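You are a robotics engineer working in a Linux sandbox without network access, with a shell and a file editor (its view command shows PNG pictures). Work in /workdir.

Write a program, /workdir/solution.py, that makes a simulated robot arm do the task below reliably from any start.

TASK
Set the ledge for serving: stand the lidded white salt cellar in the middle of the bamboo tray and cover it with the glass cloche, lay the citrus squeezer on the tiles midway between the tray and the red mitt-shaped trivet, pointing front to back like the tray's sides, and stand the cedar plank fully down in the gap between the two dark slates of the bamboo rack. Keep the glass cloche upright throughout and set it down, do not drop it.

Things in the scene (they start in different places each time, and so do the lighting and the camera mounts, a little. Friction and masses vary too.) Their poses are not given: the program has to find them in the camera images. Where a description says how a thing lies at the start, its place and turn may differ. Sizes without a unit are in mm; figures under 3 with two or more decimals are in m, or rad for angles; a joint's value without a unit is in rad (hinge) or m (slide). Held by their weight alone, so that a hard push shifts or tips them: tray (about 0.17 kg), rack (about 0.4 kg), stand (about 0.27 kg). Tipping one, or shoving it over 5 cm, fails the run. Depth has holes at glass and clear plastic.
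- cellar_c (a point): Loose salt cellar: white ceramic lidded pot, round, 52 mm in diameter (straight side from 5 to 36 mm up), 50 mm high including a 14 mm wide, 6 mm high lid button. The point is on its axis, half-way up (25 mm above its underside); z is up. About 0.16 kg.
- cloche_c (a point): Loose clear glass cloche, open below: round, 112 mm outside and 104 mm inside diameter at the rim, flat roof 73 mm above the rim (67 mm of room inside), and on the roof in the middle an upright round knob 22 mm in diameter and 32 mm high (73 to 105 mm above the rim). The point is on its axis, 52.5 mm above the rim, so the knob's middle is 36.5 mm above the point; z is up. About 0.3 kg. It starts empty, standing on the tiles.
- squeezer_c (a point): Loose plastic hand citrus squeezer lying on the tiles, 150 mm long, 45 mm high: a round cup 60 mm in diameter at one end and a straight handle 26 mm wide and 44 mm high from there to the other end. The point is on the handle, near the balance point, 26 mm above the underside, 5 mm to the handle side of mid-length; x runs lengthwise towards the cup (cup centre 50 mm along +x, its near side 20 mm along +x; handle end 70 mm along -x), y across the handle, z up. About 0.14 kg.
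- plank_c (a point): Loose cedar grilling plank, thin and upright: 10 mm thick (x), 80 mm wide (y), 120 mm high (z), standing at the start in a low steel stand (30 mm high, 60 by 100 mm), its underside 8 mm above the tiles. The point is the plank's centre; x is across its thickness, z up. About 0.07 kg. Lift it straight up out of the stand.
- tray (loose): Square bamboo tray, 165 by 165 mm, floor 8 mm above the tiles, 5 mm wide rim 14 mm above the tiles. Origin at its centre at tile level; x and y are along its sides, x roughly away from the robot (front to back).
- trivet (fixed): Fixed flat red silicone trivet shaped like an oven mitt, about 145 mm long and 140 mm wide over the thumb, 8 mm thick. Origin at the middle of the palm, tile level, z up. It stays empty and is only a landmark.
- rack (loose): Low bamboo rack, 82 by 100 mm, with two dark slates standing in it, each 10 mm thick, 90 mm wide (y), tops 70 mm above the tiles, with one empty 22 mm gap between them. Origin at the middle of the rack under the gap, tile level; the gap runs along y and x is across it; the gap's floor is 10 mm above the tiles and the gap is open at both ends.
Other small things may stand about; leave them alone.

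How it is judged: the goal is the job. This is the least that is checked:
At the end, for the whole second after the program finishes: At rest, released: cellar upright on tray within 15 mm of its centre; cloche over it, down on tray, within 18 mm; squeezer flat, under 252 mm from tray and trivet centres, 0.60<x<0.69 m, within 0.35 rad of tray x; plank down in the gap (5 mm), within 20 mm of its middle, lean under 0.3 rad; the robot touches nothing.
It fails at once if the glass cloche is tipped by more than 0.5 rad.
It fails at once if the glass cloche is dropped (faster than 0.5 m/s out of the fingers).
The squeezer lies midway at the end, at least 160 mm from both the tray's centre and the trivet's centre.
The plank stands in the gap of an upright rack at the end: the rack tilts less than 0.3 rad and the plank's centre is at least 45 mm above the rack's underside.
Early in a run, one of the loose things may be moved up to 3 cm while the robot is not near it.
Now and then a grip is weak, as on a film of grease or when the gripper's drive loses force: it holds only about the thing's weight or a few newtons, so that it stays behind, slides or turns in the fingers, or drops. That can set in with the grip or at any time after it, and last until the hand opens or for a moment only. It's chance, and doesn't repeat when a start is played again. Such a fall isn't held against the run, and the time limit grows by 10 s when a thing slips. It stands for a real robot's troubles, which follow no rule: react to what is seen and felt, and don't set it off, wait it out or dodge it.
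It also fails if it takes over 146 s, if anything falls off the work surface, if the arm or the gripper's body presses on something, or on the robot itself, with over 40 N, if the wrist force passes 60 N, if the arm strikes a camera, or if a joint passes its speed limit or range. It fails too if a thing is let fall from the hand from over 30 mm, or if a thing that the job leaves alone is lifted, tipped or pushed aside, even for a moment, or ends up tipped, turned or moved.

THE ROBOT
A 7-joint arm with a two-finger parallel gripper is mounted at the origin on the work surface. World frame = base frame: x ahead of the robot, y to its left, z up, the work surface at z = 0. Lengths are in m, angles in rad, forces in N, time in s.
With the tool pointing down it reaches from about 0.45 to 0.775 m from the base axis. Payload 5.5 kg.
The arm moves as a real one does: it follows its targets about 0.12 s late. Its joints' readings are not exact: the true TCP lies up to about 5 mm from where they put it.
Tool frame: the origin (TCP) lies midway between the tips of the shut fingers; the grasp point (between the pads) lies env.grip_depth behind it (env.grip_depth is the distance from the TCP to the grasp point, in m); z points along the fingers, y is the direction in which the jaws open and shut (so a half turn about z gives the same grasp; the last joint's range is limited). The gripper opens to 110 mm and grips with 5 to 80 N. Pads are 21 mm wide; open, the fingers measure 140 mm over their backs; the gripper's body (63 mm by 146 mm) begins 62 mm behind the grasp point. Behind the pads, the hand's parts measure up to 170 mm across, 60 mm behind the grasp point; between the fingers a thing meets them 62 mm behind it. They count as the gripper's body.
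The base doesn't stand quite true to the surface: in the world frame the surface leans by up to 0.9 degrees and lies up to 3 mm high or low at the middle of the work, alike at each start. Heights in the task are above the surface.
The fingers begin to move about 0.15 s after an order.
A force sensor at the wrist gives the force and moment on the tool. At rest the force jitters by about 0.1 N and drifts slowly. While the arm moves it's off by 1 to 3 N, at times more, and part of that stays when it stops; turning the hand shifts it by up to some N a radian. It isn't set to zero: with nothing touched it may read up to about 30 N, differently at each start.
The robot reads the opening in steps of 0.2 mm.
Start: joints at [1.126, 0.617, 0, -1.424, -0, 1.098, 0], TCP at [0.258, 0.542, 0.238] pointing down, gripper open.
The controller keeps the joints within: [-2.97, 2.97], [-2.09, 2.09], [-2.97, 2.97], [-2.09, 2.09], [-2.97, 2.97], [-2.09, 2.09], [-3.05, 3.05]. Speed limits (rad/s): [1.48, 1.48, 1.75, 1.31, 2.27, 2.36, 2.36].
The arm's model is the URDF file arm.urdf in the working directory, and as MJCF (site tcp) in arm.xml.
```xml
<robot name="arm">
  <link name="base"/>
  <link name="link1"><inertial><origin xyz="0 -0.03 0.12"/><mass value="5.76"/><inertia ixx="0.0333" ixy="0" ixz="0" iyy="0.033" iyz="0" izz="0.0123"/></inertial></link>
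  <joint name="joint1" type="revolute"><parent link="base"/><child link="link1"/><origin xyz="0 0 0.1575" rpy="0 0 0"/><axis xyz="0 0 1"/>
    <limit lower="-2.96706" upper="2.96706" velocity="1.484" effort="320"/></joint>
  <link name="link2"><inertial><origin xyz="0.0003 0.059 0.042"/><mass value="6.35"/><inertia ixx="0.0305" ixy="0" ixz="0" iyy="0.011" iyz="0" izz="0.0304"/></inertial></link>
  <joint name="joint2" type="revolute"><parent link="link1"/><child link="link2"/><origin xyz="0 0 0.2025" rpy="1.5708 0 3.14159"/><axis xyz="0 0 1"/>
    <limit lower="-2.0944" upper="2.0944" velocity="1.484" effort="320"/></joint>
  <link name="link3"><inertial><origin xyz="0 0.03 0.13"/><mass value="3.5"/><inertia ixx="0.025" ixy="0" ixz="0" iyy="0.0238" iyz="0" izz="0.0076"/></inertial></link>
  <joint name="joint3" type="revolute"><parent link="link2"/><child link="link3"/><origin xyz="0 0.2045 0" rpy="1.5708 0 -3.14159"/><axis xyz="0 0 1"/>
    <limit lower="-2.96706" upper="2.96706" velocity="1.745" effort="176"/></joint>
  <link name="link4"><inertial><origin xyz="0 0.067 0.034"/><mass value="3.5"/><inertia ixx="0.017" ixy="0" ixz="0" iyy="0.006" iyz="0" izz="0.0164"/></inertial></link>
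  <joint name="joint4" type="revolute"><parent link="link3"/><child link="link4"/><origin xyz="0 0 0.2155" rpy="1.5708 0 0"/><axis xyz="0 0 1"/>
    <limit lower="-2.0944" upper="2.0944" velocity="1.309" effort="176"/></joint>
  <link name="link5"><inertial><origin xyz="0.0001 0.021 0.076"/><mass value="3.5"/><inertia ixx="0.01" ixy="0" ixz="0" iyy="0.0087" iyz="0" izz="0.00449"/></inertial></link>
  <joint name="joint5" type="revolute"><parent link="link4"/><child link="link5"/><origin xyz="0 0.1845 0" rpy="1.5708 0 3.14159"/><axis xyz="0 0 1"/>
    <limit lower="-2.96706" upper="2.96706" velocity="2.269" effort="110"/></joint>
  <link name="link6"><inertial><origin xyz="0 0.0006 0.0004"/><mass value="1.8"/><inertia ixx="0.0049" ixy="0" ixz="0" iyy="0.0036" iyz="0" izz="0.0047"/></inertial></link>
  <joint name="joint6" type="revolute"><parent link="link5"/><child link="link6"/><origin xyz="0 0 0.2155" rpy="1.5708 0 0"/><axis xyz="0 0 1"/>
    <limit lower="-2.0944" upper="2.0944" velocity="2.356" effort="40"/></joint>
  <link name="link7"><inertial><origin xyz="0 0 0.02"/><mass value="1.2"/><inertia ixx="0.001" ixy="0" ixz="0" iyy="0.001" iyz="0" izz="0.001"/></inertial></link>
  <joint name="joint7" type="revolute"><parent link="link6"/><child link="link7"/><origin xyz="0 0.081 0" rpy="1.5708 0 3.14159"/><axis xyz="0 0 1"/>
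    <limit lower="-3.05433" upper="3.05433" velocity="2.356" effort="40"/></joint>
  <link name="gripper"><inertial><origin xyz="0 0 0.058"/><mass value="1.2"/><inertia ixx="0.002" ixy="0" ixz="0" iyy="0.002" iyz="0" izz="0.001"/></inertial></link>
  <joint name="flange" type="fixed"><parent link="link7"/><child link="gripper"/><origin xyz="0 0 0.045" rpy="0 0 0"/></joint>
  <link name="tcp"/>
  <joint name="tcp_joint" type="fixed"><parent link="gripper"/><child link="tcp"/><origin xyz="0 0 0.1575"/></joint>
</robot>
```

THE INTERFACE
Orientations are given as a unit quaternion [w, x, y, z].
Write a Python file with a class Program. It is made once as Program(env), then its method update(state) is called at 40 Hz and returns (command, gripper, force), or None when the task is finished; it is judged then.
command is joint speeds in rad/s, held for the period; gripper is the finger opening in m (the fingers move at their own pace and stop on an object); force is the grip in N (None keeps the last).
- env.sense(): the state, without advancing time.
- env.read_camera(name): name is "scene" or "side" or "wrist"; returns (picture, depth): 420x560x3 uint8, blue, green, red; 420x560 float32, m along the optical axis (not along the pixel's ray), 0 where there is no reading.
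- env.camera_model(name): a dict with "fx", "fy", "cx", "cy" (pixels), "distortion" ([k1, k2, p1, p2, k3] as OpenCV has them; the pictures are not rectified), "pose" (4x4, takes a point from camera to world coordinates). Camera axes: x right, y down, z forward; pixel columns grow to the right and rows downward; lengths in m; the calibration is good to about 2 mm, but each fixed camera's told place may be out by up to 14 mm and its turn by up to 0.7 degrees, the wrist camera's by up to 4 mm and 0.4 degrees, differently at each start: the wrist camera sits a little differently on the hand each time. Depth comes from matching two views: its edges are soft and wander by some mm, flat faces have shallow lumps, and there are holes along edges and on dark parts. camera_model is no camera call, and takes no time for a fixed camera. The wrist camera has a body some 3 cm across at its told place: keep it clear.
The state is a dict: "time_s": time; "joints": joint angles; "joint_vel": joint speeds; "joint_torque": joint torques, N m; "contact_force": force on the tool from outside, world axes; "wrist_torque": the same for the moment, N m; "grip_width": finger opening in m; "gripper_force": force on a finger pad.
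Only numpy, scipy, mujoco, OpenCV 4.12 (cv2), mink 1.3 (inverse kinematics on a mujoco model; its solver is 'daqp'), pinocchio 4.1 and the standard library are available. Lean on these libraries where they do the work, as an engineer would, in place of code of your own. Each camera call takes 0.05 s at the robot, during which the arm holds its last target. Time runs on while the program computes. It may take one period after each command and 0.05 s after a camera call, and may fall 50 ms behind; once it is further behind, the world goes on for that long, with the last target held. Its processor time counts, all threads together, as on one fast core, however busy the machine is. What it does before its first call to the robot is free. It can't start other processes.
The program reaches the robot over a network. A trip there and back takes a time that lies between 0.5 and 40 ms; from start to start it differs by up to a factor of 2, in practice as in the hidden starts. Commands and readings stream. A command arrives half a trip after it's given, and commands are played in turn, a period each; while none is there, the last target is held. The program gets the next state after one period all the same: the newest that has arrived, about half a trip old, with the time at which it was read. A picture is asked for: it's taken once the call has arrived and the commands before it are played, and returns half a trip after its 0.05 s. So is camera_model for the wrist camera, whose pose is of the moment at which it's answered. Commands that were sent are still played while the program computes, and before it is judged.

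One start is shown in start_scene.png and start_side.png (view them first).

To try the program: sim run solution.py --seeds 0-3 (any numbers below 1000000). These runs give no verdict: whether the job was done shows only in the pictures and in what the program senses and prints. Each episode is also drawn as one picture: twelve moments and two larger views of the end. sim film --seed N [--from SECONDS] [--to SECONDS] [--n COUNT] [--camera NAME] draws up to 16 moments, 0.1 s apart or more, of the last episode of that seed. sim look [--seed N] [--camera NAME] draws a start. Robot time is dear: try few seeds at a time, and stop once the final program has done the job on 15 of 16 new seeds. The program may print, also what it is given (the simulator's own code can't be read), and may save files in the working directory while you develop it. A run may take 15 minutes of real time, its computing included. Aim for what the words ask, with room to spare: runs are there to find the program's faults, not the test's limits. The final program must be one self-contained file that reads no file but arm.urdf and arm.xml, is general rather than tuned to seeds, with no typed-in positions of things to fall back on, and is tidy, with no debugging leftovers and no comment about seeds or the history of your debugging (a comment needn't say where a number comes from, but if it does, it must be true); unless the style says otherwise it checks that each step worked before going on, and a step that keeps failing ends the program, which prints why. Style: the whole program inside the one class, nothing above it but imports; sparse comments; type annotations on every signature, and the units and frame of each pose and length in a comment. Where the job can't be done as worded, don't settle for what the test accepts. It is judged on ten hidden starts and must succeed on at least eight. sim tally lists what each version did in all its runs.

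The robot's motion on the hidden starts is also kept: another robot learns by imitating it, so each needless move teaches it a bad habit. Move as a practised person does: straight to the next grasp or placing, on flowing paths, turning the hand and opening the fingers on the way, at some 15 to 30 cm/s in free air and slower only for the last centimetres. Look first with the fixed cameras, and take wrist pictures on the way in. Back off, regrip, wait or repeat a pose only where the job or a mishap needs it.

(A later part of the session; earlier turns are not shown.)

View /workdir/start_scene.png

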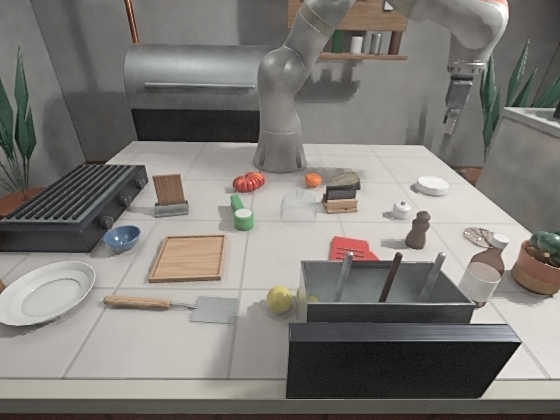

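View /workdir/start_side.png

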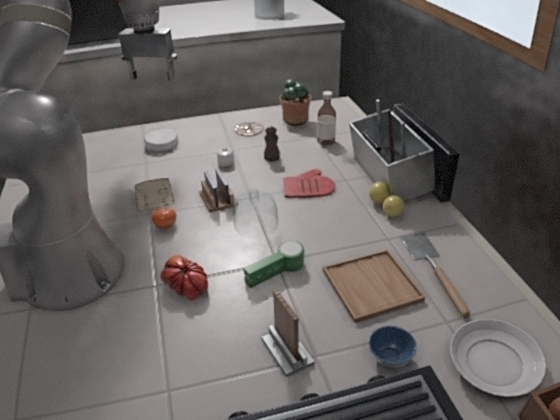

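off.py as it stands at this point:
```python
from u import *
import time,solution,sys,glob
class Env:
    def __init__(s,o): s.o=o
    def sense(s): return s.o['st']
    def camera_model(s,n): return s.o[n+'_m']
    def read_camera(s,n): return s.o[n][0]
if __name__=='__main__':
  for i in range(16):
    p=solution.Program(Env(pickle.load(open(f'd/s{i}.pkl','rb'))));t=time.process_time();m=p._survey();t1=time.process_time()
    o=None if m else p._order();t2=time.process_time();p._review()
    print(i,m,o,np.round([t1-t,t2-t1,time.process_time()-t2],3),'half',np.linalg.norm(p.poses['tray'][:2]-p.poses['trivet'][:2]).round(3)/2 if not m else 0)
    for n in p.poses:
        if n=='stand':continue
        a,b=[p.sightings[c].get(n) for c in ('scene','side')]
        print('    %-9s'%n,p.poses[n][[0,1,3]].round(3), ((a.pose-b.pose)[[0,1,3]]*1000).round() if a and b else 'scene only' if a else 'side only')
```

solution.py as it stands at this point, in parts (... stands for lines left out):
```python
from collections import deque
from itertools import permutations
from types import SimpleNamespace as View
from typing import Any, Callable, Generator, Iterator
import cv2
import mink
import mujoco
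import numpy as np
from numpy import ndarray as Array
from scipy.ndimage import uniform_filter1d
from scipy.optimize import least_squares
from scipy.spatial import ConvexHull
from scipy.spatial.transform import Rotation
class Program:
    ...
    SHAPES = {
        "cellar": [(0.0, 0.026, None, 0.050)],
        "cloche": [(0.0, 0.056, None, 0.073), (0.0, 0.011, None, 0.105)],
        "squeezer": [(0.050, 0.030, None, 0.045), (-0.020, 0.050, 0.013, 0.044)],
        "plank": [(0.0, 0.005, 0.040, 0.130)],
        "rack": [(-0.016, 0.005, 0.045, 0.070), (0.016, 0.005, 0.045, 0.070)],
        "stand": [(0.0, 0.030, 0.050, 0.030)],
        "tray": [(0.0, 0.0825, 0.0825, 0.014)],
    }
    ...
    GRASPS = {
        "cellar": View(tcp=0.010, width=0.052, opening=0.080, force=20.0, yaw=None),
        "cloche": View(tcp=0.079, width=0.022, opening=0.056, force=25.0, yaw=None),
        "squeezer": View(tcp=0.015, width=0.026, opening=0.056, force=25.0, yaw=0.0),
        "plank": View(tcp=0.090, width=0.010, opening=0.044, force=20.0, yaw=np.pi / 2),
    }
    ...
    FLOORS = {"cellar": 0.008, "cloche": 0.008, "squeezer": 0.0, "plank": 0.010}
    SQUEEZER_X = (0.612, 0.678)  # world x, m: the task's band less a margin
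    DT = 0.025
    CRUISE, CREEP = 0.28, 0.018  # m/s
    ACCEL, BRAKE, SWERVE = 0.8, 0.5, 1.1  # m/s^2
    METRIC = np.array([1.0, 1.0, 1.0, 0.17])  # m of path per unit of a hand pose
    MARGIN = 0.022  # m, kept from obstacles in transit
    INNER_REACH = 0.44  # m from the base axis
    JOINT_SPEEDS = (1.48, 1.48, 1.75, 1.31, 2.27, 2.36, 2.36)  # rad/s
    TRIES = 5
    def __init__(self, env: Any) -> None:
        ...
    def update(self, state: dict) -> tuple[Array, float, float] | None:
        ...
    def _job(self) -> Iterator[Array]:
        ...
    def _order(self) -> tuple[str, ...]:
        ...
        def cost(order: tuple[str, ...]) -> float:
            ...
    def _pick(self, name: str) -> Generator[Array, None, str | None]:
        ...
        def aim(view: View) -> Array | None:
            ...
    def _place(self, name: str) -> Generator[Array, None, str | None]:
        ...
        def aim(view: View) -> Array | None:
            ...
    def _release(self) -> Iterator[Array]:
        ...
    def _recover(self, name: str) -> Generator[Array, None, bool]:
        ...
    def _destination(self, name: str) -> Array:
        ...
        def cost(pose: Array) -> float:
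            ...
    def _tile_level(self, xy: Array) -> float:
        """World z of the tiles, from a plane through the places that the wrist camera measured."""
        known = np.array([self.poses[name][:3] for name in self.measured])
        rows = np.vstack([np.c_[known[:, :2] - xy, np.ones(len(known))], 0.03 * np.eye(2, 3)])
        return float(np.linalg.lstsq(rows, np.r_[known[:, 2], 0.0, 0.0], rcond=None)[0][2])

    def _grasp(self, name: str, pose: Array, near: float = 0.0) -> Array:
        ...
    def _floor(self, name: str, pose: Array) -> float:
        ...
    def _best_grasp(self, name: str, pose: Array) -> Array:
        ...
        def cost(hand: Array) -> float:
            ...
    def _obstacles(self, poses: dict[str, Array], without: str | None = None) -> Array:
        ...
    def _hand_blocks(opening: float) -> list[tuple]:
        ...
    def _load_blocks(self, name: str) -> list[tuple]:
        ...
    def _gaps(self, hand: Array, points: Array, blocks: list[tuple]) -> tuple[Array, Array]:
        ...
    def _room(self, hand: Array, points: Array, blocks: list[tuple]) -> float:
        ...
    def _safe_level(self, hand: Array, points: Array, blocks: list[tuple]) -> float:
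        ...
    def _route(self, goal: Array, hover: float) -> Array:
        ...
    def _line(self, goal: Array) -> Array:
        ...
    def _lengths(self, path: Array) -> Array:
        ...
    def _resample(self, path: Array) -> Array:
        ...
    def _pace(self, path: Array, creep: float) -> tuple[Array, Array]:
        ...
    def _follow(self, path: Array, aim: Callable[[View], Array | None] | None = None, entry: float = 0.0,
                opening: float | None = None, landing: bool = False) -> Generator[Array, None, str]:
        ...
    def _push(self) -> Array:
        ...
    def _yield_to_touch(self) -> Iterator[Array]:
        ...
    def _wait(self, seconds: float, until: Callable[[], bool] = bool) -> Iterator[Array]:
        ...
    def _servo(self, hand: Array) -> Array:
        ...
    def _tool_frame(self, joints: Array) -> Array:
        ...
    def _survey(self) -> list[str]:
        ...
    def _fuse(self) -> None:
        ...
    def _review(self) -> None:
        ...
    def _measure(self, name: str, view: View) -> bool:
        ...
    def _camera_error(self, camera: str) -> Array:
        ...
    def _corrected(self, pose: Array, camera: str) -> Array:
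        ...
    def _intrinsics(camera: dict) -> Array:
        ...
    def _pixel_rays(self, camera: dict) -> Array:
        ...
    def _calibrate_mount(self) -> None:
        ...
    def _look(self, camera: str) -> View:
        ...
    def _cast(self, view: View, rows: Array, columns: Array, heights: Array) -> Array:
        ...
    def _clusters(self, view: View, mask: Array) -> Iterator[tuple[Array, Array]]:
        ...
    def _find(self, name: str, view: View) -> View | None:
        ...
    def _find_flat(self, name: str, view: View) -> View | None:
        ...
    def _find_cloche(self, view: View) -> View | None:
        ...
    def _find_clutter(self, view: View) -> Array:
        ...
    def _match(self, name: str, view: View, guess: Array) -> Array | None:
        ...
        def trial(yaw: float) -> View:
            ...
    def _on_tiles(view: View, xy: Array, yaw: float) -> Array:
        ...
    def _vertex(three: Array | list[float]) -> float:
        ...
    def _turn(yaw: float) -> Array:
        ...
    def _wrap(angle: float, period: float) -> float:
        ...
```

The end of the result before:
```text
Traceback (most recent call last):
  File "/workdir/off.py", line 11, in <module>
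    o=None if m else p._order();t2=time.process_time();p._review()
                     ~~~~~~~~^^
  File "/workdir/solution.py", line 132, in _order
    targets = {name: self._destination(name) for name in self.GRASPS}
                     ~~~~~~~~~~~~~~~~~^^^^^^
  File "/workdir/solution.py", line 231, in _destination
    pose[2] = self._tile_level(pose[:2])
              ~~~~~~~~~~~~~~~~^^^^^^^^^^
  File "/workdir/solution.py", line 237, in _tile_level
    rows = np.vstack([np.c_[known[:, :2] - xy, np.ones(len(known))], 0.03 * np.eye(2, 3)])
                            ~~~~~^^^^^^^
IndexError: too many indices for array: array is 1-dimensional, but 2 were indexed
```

```bash
cd /workdir; sed -i 's/for name in self.measured\])$/for name in self.measured or self.poses])/' solution.py; python off.py
```

```text
0 [] ('cellar', 'cloche', 'squeezer', 'plank') [0.058 0.012 0.037] half 0.1805
    plank     [ 0.376 -0.363  0.036] [-11.  -5. -20.]
    squeezer  [ 0.458  0.235 -0.034] [-2. -2. 50.]
    rack      [ 0.404 -0.132  0.245] [-6. -6. 90.]
    cellar    [ 0.445  0.032 -1.476] [    1.     3. -1298.]
    cloche    [0.455 0.399 0.   ] [2. 3. 0.]
    tray      [ 0.682  0.186 -0.143] side only
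    trivet    [ 0.618 -0.169  0.708] [7. 5. 2.]
1 [] ('cellar', 'cloche', 'squeezer', 'plank') [0.055 0.012 0.04 ] half 0.1895
    plank     [ 0.487 -0.052 -0.468] [-15.  -2. -90.]
    squeezer  [ 0.391 -0.208 -0.251] scene only
    rack      [ 0.386 -0.33  -0.174] [ -33.    2. -144.]
    cellar    [0.42  0.376 1.265] [ -15.    3. 1255.]
    cloche    [0.409 0.203 0.   ] [-17.   2.   0.]
    tray      [ 0.615  0.219 -0.135] side only
    trivet    [ 0.6   -0.16  -0.126] [-10.   6. -10.]
2 [] ('cellar', 'cloche', 'squeezer', 'plank') [0.057 0.012 0.043] half 0.205
    plank     [ 0.448  0.023 -0.29 ] [ -4.  -3. -91.]
    squeezer  [ 0.388 -0.324  0.269] [13.  4. 23.]
    rack      [ 0.354  0.401 -0.075] scene only
    cellar    [0.397 0.226 1.117] [   1.    2. 1020.]
    cloche    [ 0.488 -0.163  0.   ] [2. 2. 0.]
    tray      [ 0.66  -0.187  0.134] [7. 5. 6.]
    trivet    [ 0.603  0.219 -0.003] [-8. 14. 11.]
3 [] ('cellar', 'cloche', 'plank', 'squeezer') [0.057 0.011 0.03 ] half 0.208
    plank     [ 0.44  -0.197 -0.37 ] scene only
    squeezer  [0.434 0.387 0.104] [-11.   2.  80.]
    rack      [0.459 0.171 0.04 ] scene only
    cellar    [ 0.471 -0.037  1.398] scene only
    cloche    [ 0.365 -0.346  0.   ] [-10.  -4.   0.]
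    tray      [ 0.609 -0.214  0.021] [-5.  1.  8.]
    trivet    [ 0.671  0.198 -0.385] side only
4 [] ('cellar', 'plank', 'squeezer', 'cloche') [0.053 0.012 0.036] half 0.2075
    plank     [ 0.365 -0.415 -0.327] [-11.  -7. -79.]
    squeezer  [ 0.412  0.365 -0.002] [ 3. -0.  7.]
    rack      [0.476 0.202 0.083] scene only
    cellar    [ 0.459 -0.026  1.129] [   1.    5. 1228.]
    cloche    [ 0.436 -0.217  0.   ] [-1.  1.  0.]
    tray      [ 0.677  0.21  -0.115] side only
    trivet    [ 0.649 -0.204  0.004] [  7.   8. -25.]
5 [] ('cellar', 'plank', 'squeezer', 'cloche') [0.046 0.011 0.031] half 0.236
    plank     [ 0.382  0.359 -0.258] [-11. -24. -58.]
    squeezer  [ 0.464 -0.208  0.152] [  4. -10.  20.]
    rack      [ 0.499 -0.033 -0.402] scene only
    cellar    [0.468 0.219 1.212] [  -1.   -6. 1657.]
    cloche    [ 0.427 -0.392  0.   ] [  2. -12.   0.]
    tray      [ 0.66   0.261 -0.034] side only
    trivet    [ 0.652 -0.211  0.224] [ 7. -2.  5.]
6 [] ('cellar', 'squeezer', 'plank', 'cloche') [0.052 0.011 0.035] half 0.208
    plank     [ 0.422 -0.314  0.185] [ -7.  11. -20.]
    squeezer  [ 0.442  0.417 -0.421] [ 6. 15. 68.]
    rack      [ 0.497  0.005 -0.267] scene only
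    cellar    [0.475 0.213 0.373] [ 12.  17. 485.]
    cloche    [ 0.423 -0.141  0.   ] [ 6. 13.  0.]
    tray      [0.625 0.226 0.083] side only
    trivet    [ 0.654 -0.189  0.332] [ 17.  20. -10.]
7 ['rack'] None [0.101 0.    0.035] half 0
    squeezer  [ 0.445  0.177 -0.378] [ 5.  0. 75.]
    plank     [ 0.407 -0.172  0.075] [-16.  -4.  11.]
    cellar    [ 0.371 -0.308 -1.111] [   -9.     4. -1130.]
    cloche    [0.495 0.02  0.   ] [-4.  4.  0.]
    tray      [ 0.642 -0.212 -0.074] [-1. -2. -9.]
    trivet    [ 0.589  0.271 -0.55 ] [  -1.    3. 1122.]
8 [] ('plank', 'cellar', 'squeezer', 'cloche') [0.05  0.011 0.036] half 0.21
    plank     [0.467 0.034 0.257] [ -5. -22. 120.]
    squeezer  [ 0.423  0.167 -0.056] scene only
    rack      [ 0.426 -0.374 -0.028] [-15.  -8.  27.]
    cellar    [ 0.467 -0.126 -1.481] [    8.    -8. -1255.]
    cloche    [0.452 0.343 0.   ] [ 3. -6.  0.]
    tray      [ 0.654 -0.177 -0.064] [11. -7. 12.]
    trivet    [ 0.634  0.242 -0.334] [-20.   3.  90.]
9 [] ('cellar', 'plank', 'cloche', 'squeezer') [0.051 0.011 0.038] half 0.196
    plank     [ 0.405 -0.119 -0.038] [ -3. -16. -12.]
    squeezer  [ 0.361 -0.366 -0.33 ] [ 8. -8. 97.]
    rack      [ 0.407  0.384 -0.175] [-8. -2. 71.]
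    cellar    [0.488 0.049 1.28 ] [   9.   -2. 1620.]
    cloche    [0.424 0.226 0.   ] [11. -4.  0.]
    tray      [ 0.58  -0.173 -0.088] [13. -9. -7.]
    trivet    [ 0.63   0.216 -0.321] [ -14.    7. -195.]
10 [] ('cellar', 'cloche', 'plank', 'squeezer') [0.057 0.012 0.037] half 0.2145
    plank     [ 0.383 -0.351  0.273] [-11. -14.  65.]
    squeezer  [ 0.4   -0.207 -0.177] scene only
    rack      [ 0.41  -0.026  0.086] scene only
    cellar    [0.437 0.379 1.112] [  -9.   -3. 1314.]
    cloche    [0.384 0.184 0.   ] [-13.  -3.   0.]
    tray      [ 0.579  0.168 -0.124] [-11.  -3.  15.]
    trivet    [ 0.602 -0.26   0.004] [ -5.  -1. -47.]
11 [] ('cellar', 'cloche', 'squeezer', 'plank') [0.052 0.011 0.026] half 0.2165
    plank     [ 0.434 -0.309  0.01 ] scene only
    squeezer  [ 0.453 -0.022  0.066] scene only
    rack      [0.43  0.217 0.14 ] scene only
    cellar    [0.416 0.363 1.138] scene only
    cloche    [ 0.443 -0.157  0.   ] [ 0. -5.  0.]
    tray      [ 0.617  0.249 -0.108] side only
    trivet    [ 0.631 -0.184 -0.678] [10.  1. 11.]
12 ['trivet'] None [0.081 0.    0.039] half 0
    plank     [0.424 0.028 0.235] [  -2.   -4. -119.]
    squeezer  [ 0.373 -0.342  0.336] [ 1. -4. 38.]
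    rack      [ 0.452 -0.13  -0.478] scene only
    cellar    [0.459 0.41  0.741] [ -0.  -6. 798.]
    cloche    [0.468 0.197 0.   ] [-2. -6.  0.]
    tray      [ 0.614 -0.232  0.096] [ -2.  -9. -14.]
13 [] ('cellar', 'cloche', 'squeezer', 'plank') [0.051 0.011 0.039] half 0.206
    plank     [ 0.448 -0.012 -0.195] [-23. -14.  44.]
    squeezer  [ 0.384 -0.321  0.112] [ -1.  -5. -15.]
    rack      [ 0.377 -0.195  0.139] [-36. -13. 110.]
    cellar    [0.482 0.194 0.556] [ -7.  11. 620.]
    cloche    [0.37  0.418 0.   ] [-10.  -1.   0.]
    tray      [ 0.641  0.213 -0.133] side only
    trivet    [ 0.618 -0.199  0.029] [ 37. -15. -82.]
14 [] ('plank', 'cellar', 'squeezer', 'cloche') [0.054 0.012 0.034] half 0.241
    plank     [0.431 0.367 0.3  ] [-0. -6. 59.]
    squeezer  [ 0.391 -0.422  0.065] scene only
    rack      [ 0.473 -0.123 -0.254] scene only
    cellar    [ 0.46   0.016 -1.491] [   -2.     2. -1293.]
    cloche    [0.415 0.184 0.   ] [-1.  3.  0.]
    tray      [ 0.666 -0.243 -0.077] [ 0.  3. 12.]
    trivet    [ 0.605  0.235 -0.275] [ -12.   12. -301.]
15 [] ('plank', 'cellar', 'squeezer', 'cloche') [0.056 0.014 0.041] half 0.202
    plank     [ 0.36   0.315 -0.13 ] scene only
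    squeezer  [ 0.341 -0.327  0.254] [ 6. 11. 33.]
    rack      [0.422 0.134 0.112] [ 1. -0. -7.]
    cellar    [ 0.413 -0.162 -0.712] [  -1.    3. -515.]
    cloche    [ 0.494 -0.028  0.   ] [-5.  6.  0.]
    tray      [ 0.665 -0.159  0.124] [ 3.  8. -9.]
    trivet    [ 0.603  0.241 -0.759] [ -11.   12. 1139.]
```

```bash
cd /workdir; cat > t.py <<'E'
from off import *
T=[]
for i in range(16):
    o=pickle.load(open(f'd/s{i}.pkl','rb'));p=solution.Program(Env(o));p._survey()
    for c in ('scene','side'):
        v=p._look(c)
        for px in p._clusters(v,(v.height>.045)&(v.height<.16)):
            xy=np.c_[v.x[px],v.y[px]];top=np.percentile(v.height[px],97)
            if .055<top<.08 and .3<xy[:,0].mean()<.6:
                ax=np.linalg.eigh(np.cov(xy.T))[1][:,::-1];print(i,c,xy.mean(0),top.round(3),np.diff(np.percentile(xy@ax,[2,98],axis=0),axis=0),(np.median(v.value[px])/v.white).round(2))
    r=((v.hue<6)|(v.hue>170))&(v.sat>45)
    im=o['side'][0][0].copy();im[r&(v.height<.022)]=(255,0,255);im[v.wood&(v.height<.022)]=(0,255,255);T.append(im[110:350,150:480])
cv2.imwrite('d/a.png',np.vstack([np.hstack(T[i:i+4]) for i in range(0,16,4)]))
E
python t.py
```

View /workdir/d/a.png

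```text
0 scene [ 0.4146 -0.1305] 0.068 [[0.0839 0.0574]] 0.6
0 side [ 0.408  -0.1348] 0.07 [[0.0981 0.0503]] 0.53
1 scene [ 0.3945 -0.3278] 0.068 [[0.0906 0.0522]] 0.47
1 side [ 0.3835 -0.3392] 0.068 [[0.0892 0.0136]] 0.84
1 side [ 0.4172 -0.3397] 0.068 [[0.086  0.0147]] 0.77
2 scene [0.3672 0.3962] 0.068 [[0.0916 0.0618]] 0.54
2 side [0.3795 0.395 ] 0.058 [[0.0836 0.0121]] 0.98
3 scene [0.4686 0.1707] 0.067 [[0.0853 0.0457]] 0.51
3 side [0.4501 0.1665] 0.066 [[0.0934 0.0144]] 1.17
3 side [0.4841 0.1605] 0.067 [[0.0926 0.0133]] 1.28
4 scene [0.49   0.1979] 0.069 [[0.0911 0.0662]] 0.66
4 side [0.464  0.1866] 0.062 [[0.0836 0.0136]] 1.21
4 side [0.501  0.1907] 0.064 [[0.1081 0.0101]] 1.6
5 scene [ 0.511  -0.0344] 0.069 [[0.0869 0.0581]] 0.57
5 side [ 0.4879 -0.0264] 0.064 [[0.0875 0.013 ]] 0.54
5 side [ 0.5194 -0.0324] 0.064 [[0.0993 0.0118]] 0.39
6 scene [0.5072 0.0044] 0.069 [[0.0847 0.0534]] 0.58
6 side [ 0.4753 -0.0104] 0.065 [[0.1022 0.0098]] 0.88
6 side [ 0.5055 -0.0349] 0.065 [[0.0796 0.0131]] 0.86
7 scene [0.3685 0.3138] 0.068 [[0.0843 0.0584]] 0.98
7 side [0.3404 0.3101] 0.069 [[0.1014 0.0147]] 1.36
7 side [0.3746 0.3101] 0.062 [[0.1022 0.0153]] 1.3
8 scene [ 0.4386 -0.3694] 0.069 [[0.0902 0.0585]] 0.37
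8 side [ 0.4064 -0.3693] 0.07 [[0.0947 0.0135]] 0.59
8 side [ 0.4379 -0.3731] 0.071 [[0.0943 0.0168]] 0.65
9 scene [0.4208 0.3804] 0.069 [[0.0882 0.065 ]] 0.52
9 side [0.3807 0.3881] 0.07 [[0.1068 0.0113]] 0.53
9 side [0.4135 0.3754] 0.068 [[0.0814 0.0198]] 0.75
10 scene [ 0.4247 -0.0266] 0.069 [[0.0875 0.066 ]] 0.56
10 side [ 0.4282 -0.0259] 0.066 [[0.0968 0.0491]] 1.07
11 scene [0.4429 0.2132] 0.069 [[0.0886 0.0627]] 0.72
11 side [0.4143 0.217 ] 0.064 [[0.1    0.0114]] 1.4
11 side [0.4461 0.2098] 0.064 [[0.0925 0.0117]] 1.23
12 scene [ 0.4624 -0.1299] 0.07 [[0.09   0.0549]] 0.43
12 side [ 0.4348 -0.1282] 0.068 [[0.0758 0.0142]] 1.25
12 side [ 0.4727 -0.1319] 0.069 [[0.09  0.015]] 1.36
13 scene [ 0.3933 -0.1932] 0.069 [[0.0874 0.0691]] 0.42
13 side [ 0.3769 -0.194 ] 0.066 [[0.0977 0.0142]] 0.5
13 side [ 0.4113 -0.1939] 0.069 [[0.1012 0.0158]] 0.55
14 scene [ 0.4924 -0.1205] 0.069 [[0.086 0.063]] 0.47
14 side [ 0.4645 -0.1294] 0.066 [[0.0801 0.0099]] 1.2
14 side [ 0.4995 -0.1385] 0.065 [[0.1014 0.0138]] 1.29
15 scene [0.4303 0.134 ] 0.069 [[0.0834 0.0471]] 0.72
15 side [0.4219 0.1236] 0.067 [[0.0975 0.0484]] 0.53
```

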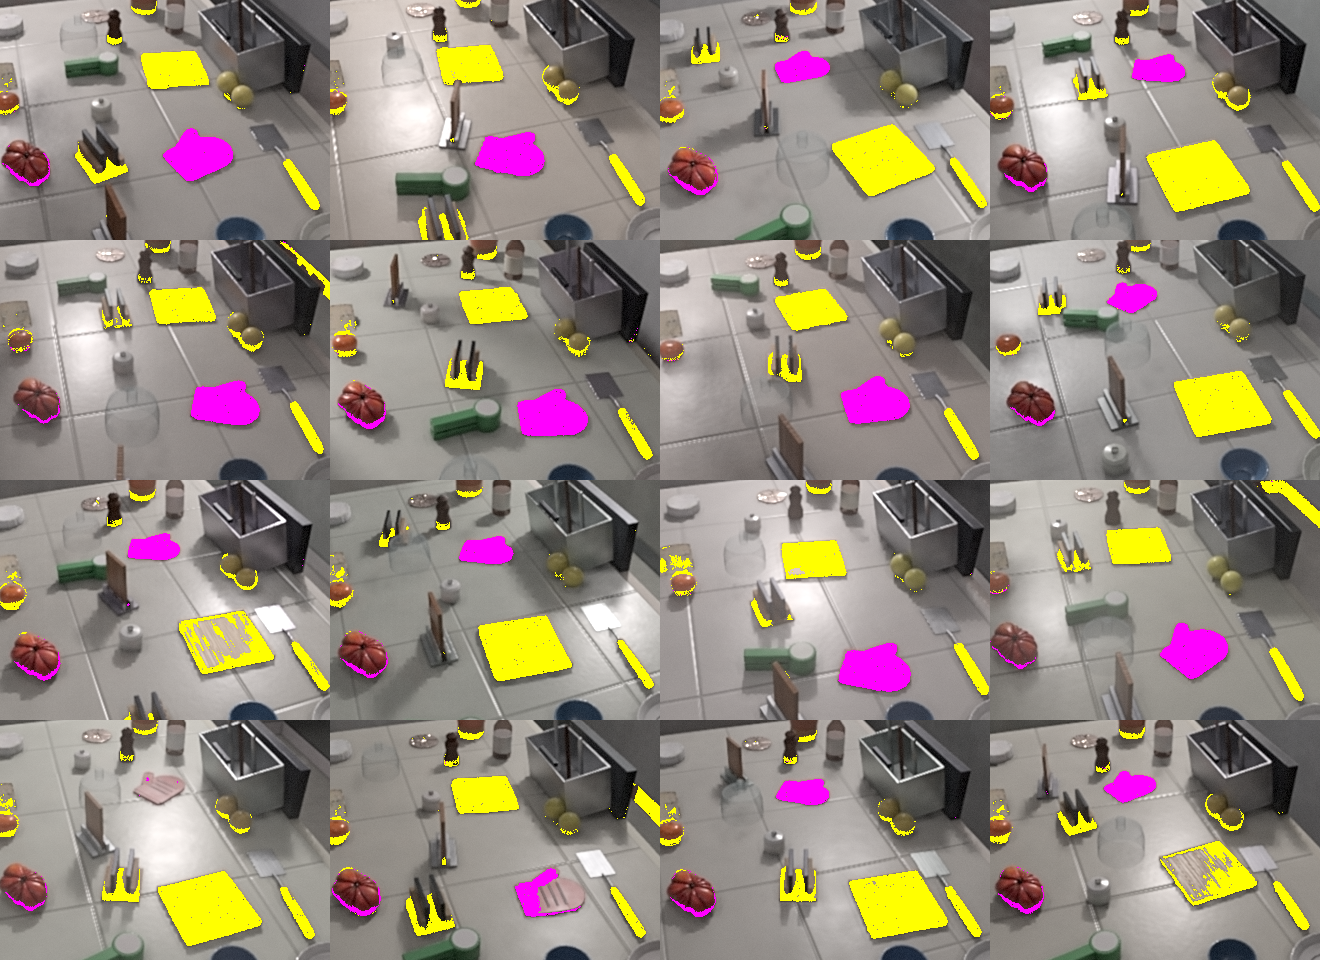

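```bash
cd /workdir; cat > t.py <<'E'
from off import *
T=[]
for i in (12,13,15,8,4,1):
    o=pickle.load(open(f'd/s{i}.pkl','rb'));p=solution.Program(Env(o));p._survey()
    v=p._look('side');im=cv2.transform(o['side'][0][0],p.tints['side']);b,g,r=cv2.split(cv2.blur(im,(3,3)).astype(float))
    f=lambda a:cv2.applyColorMap(np.clip(a,0,255).astype('uint8'),cv2.COLORMAP_TURBO)[110:350,150:480]
    T.append(np.hstack([im[110:350,150:480],f((r-g)*6.4),f((r-b)*6.4),f(v.sat*6.4),f(v.height*12800)]))
cv2.imwrite('d/a.png',np.vstack(T))
E
python t.py
```

View /workdir/d/a.png

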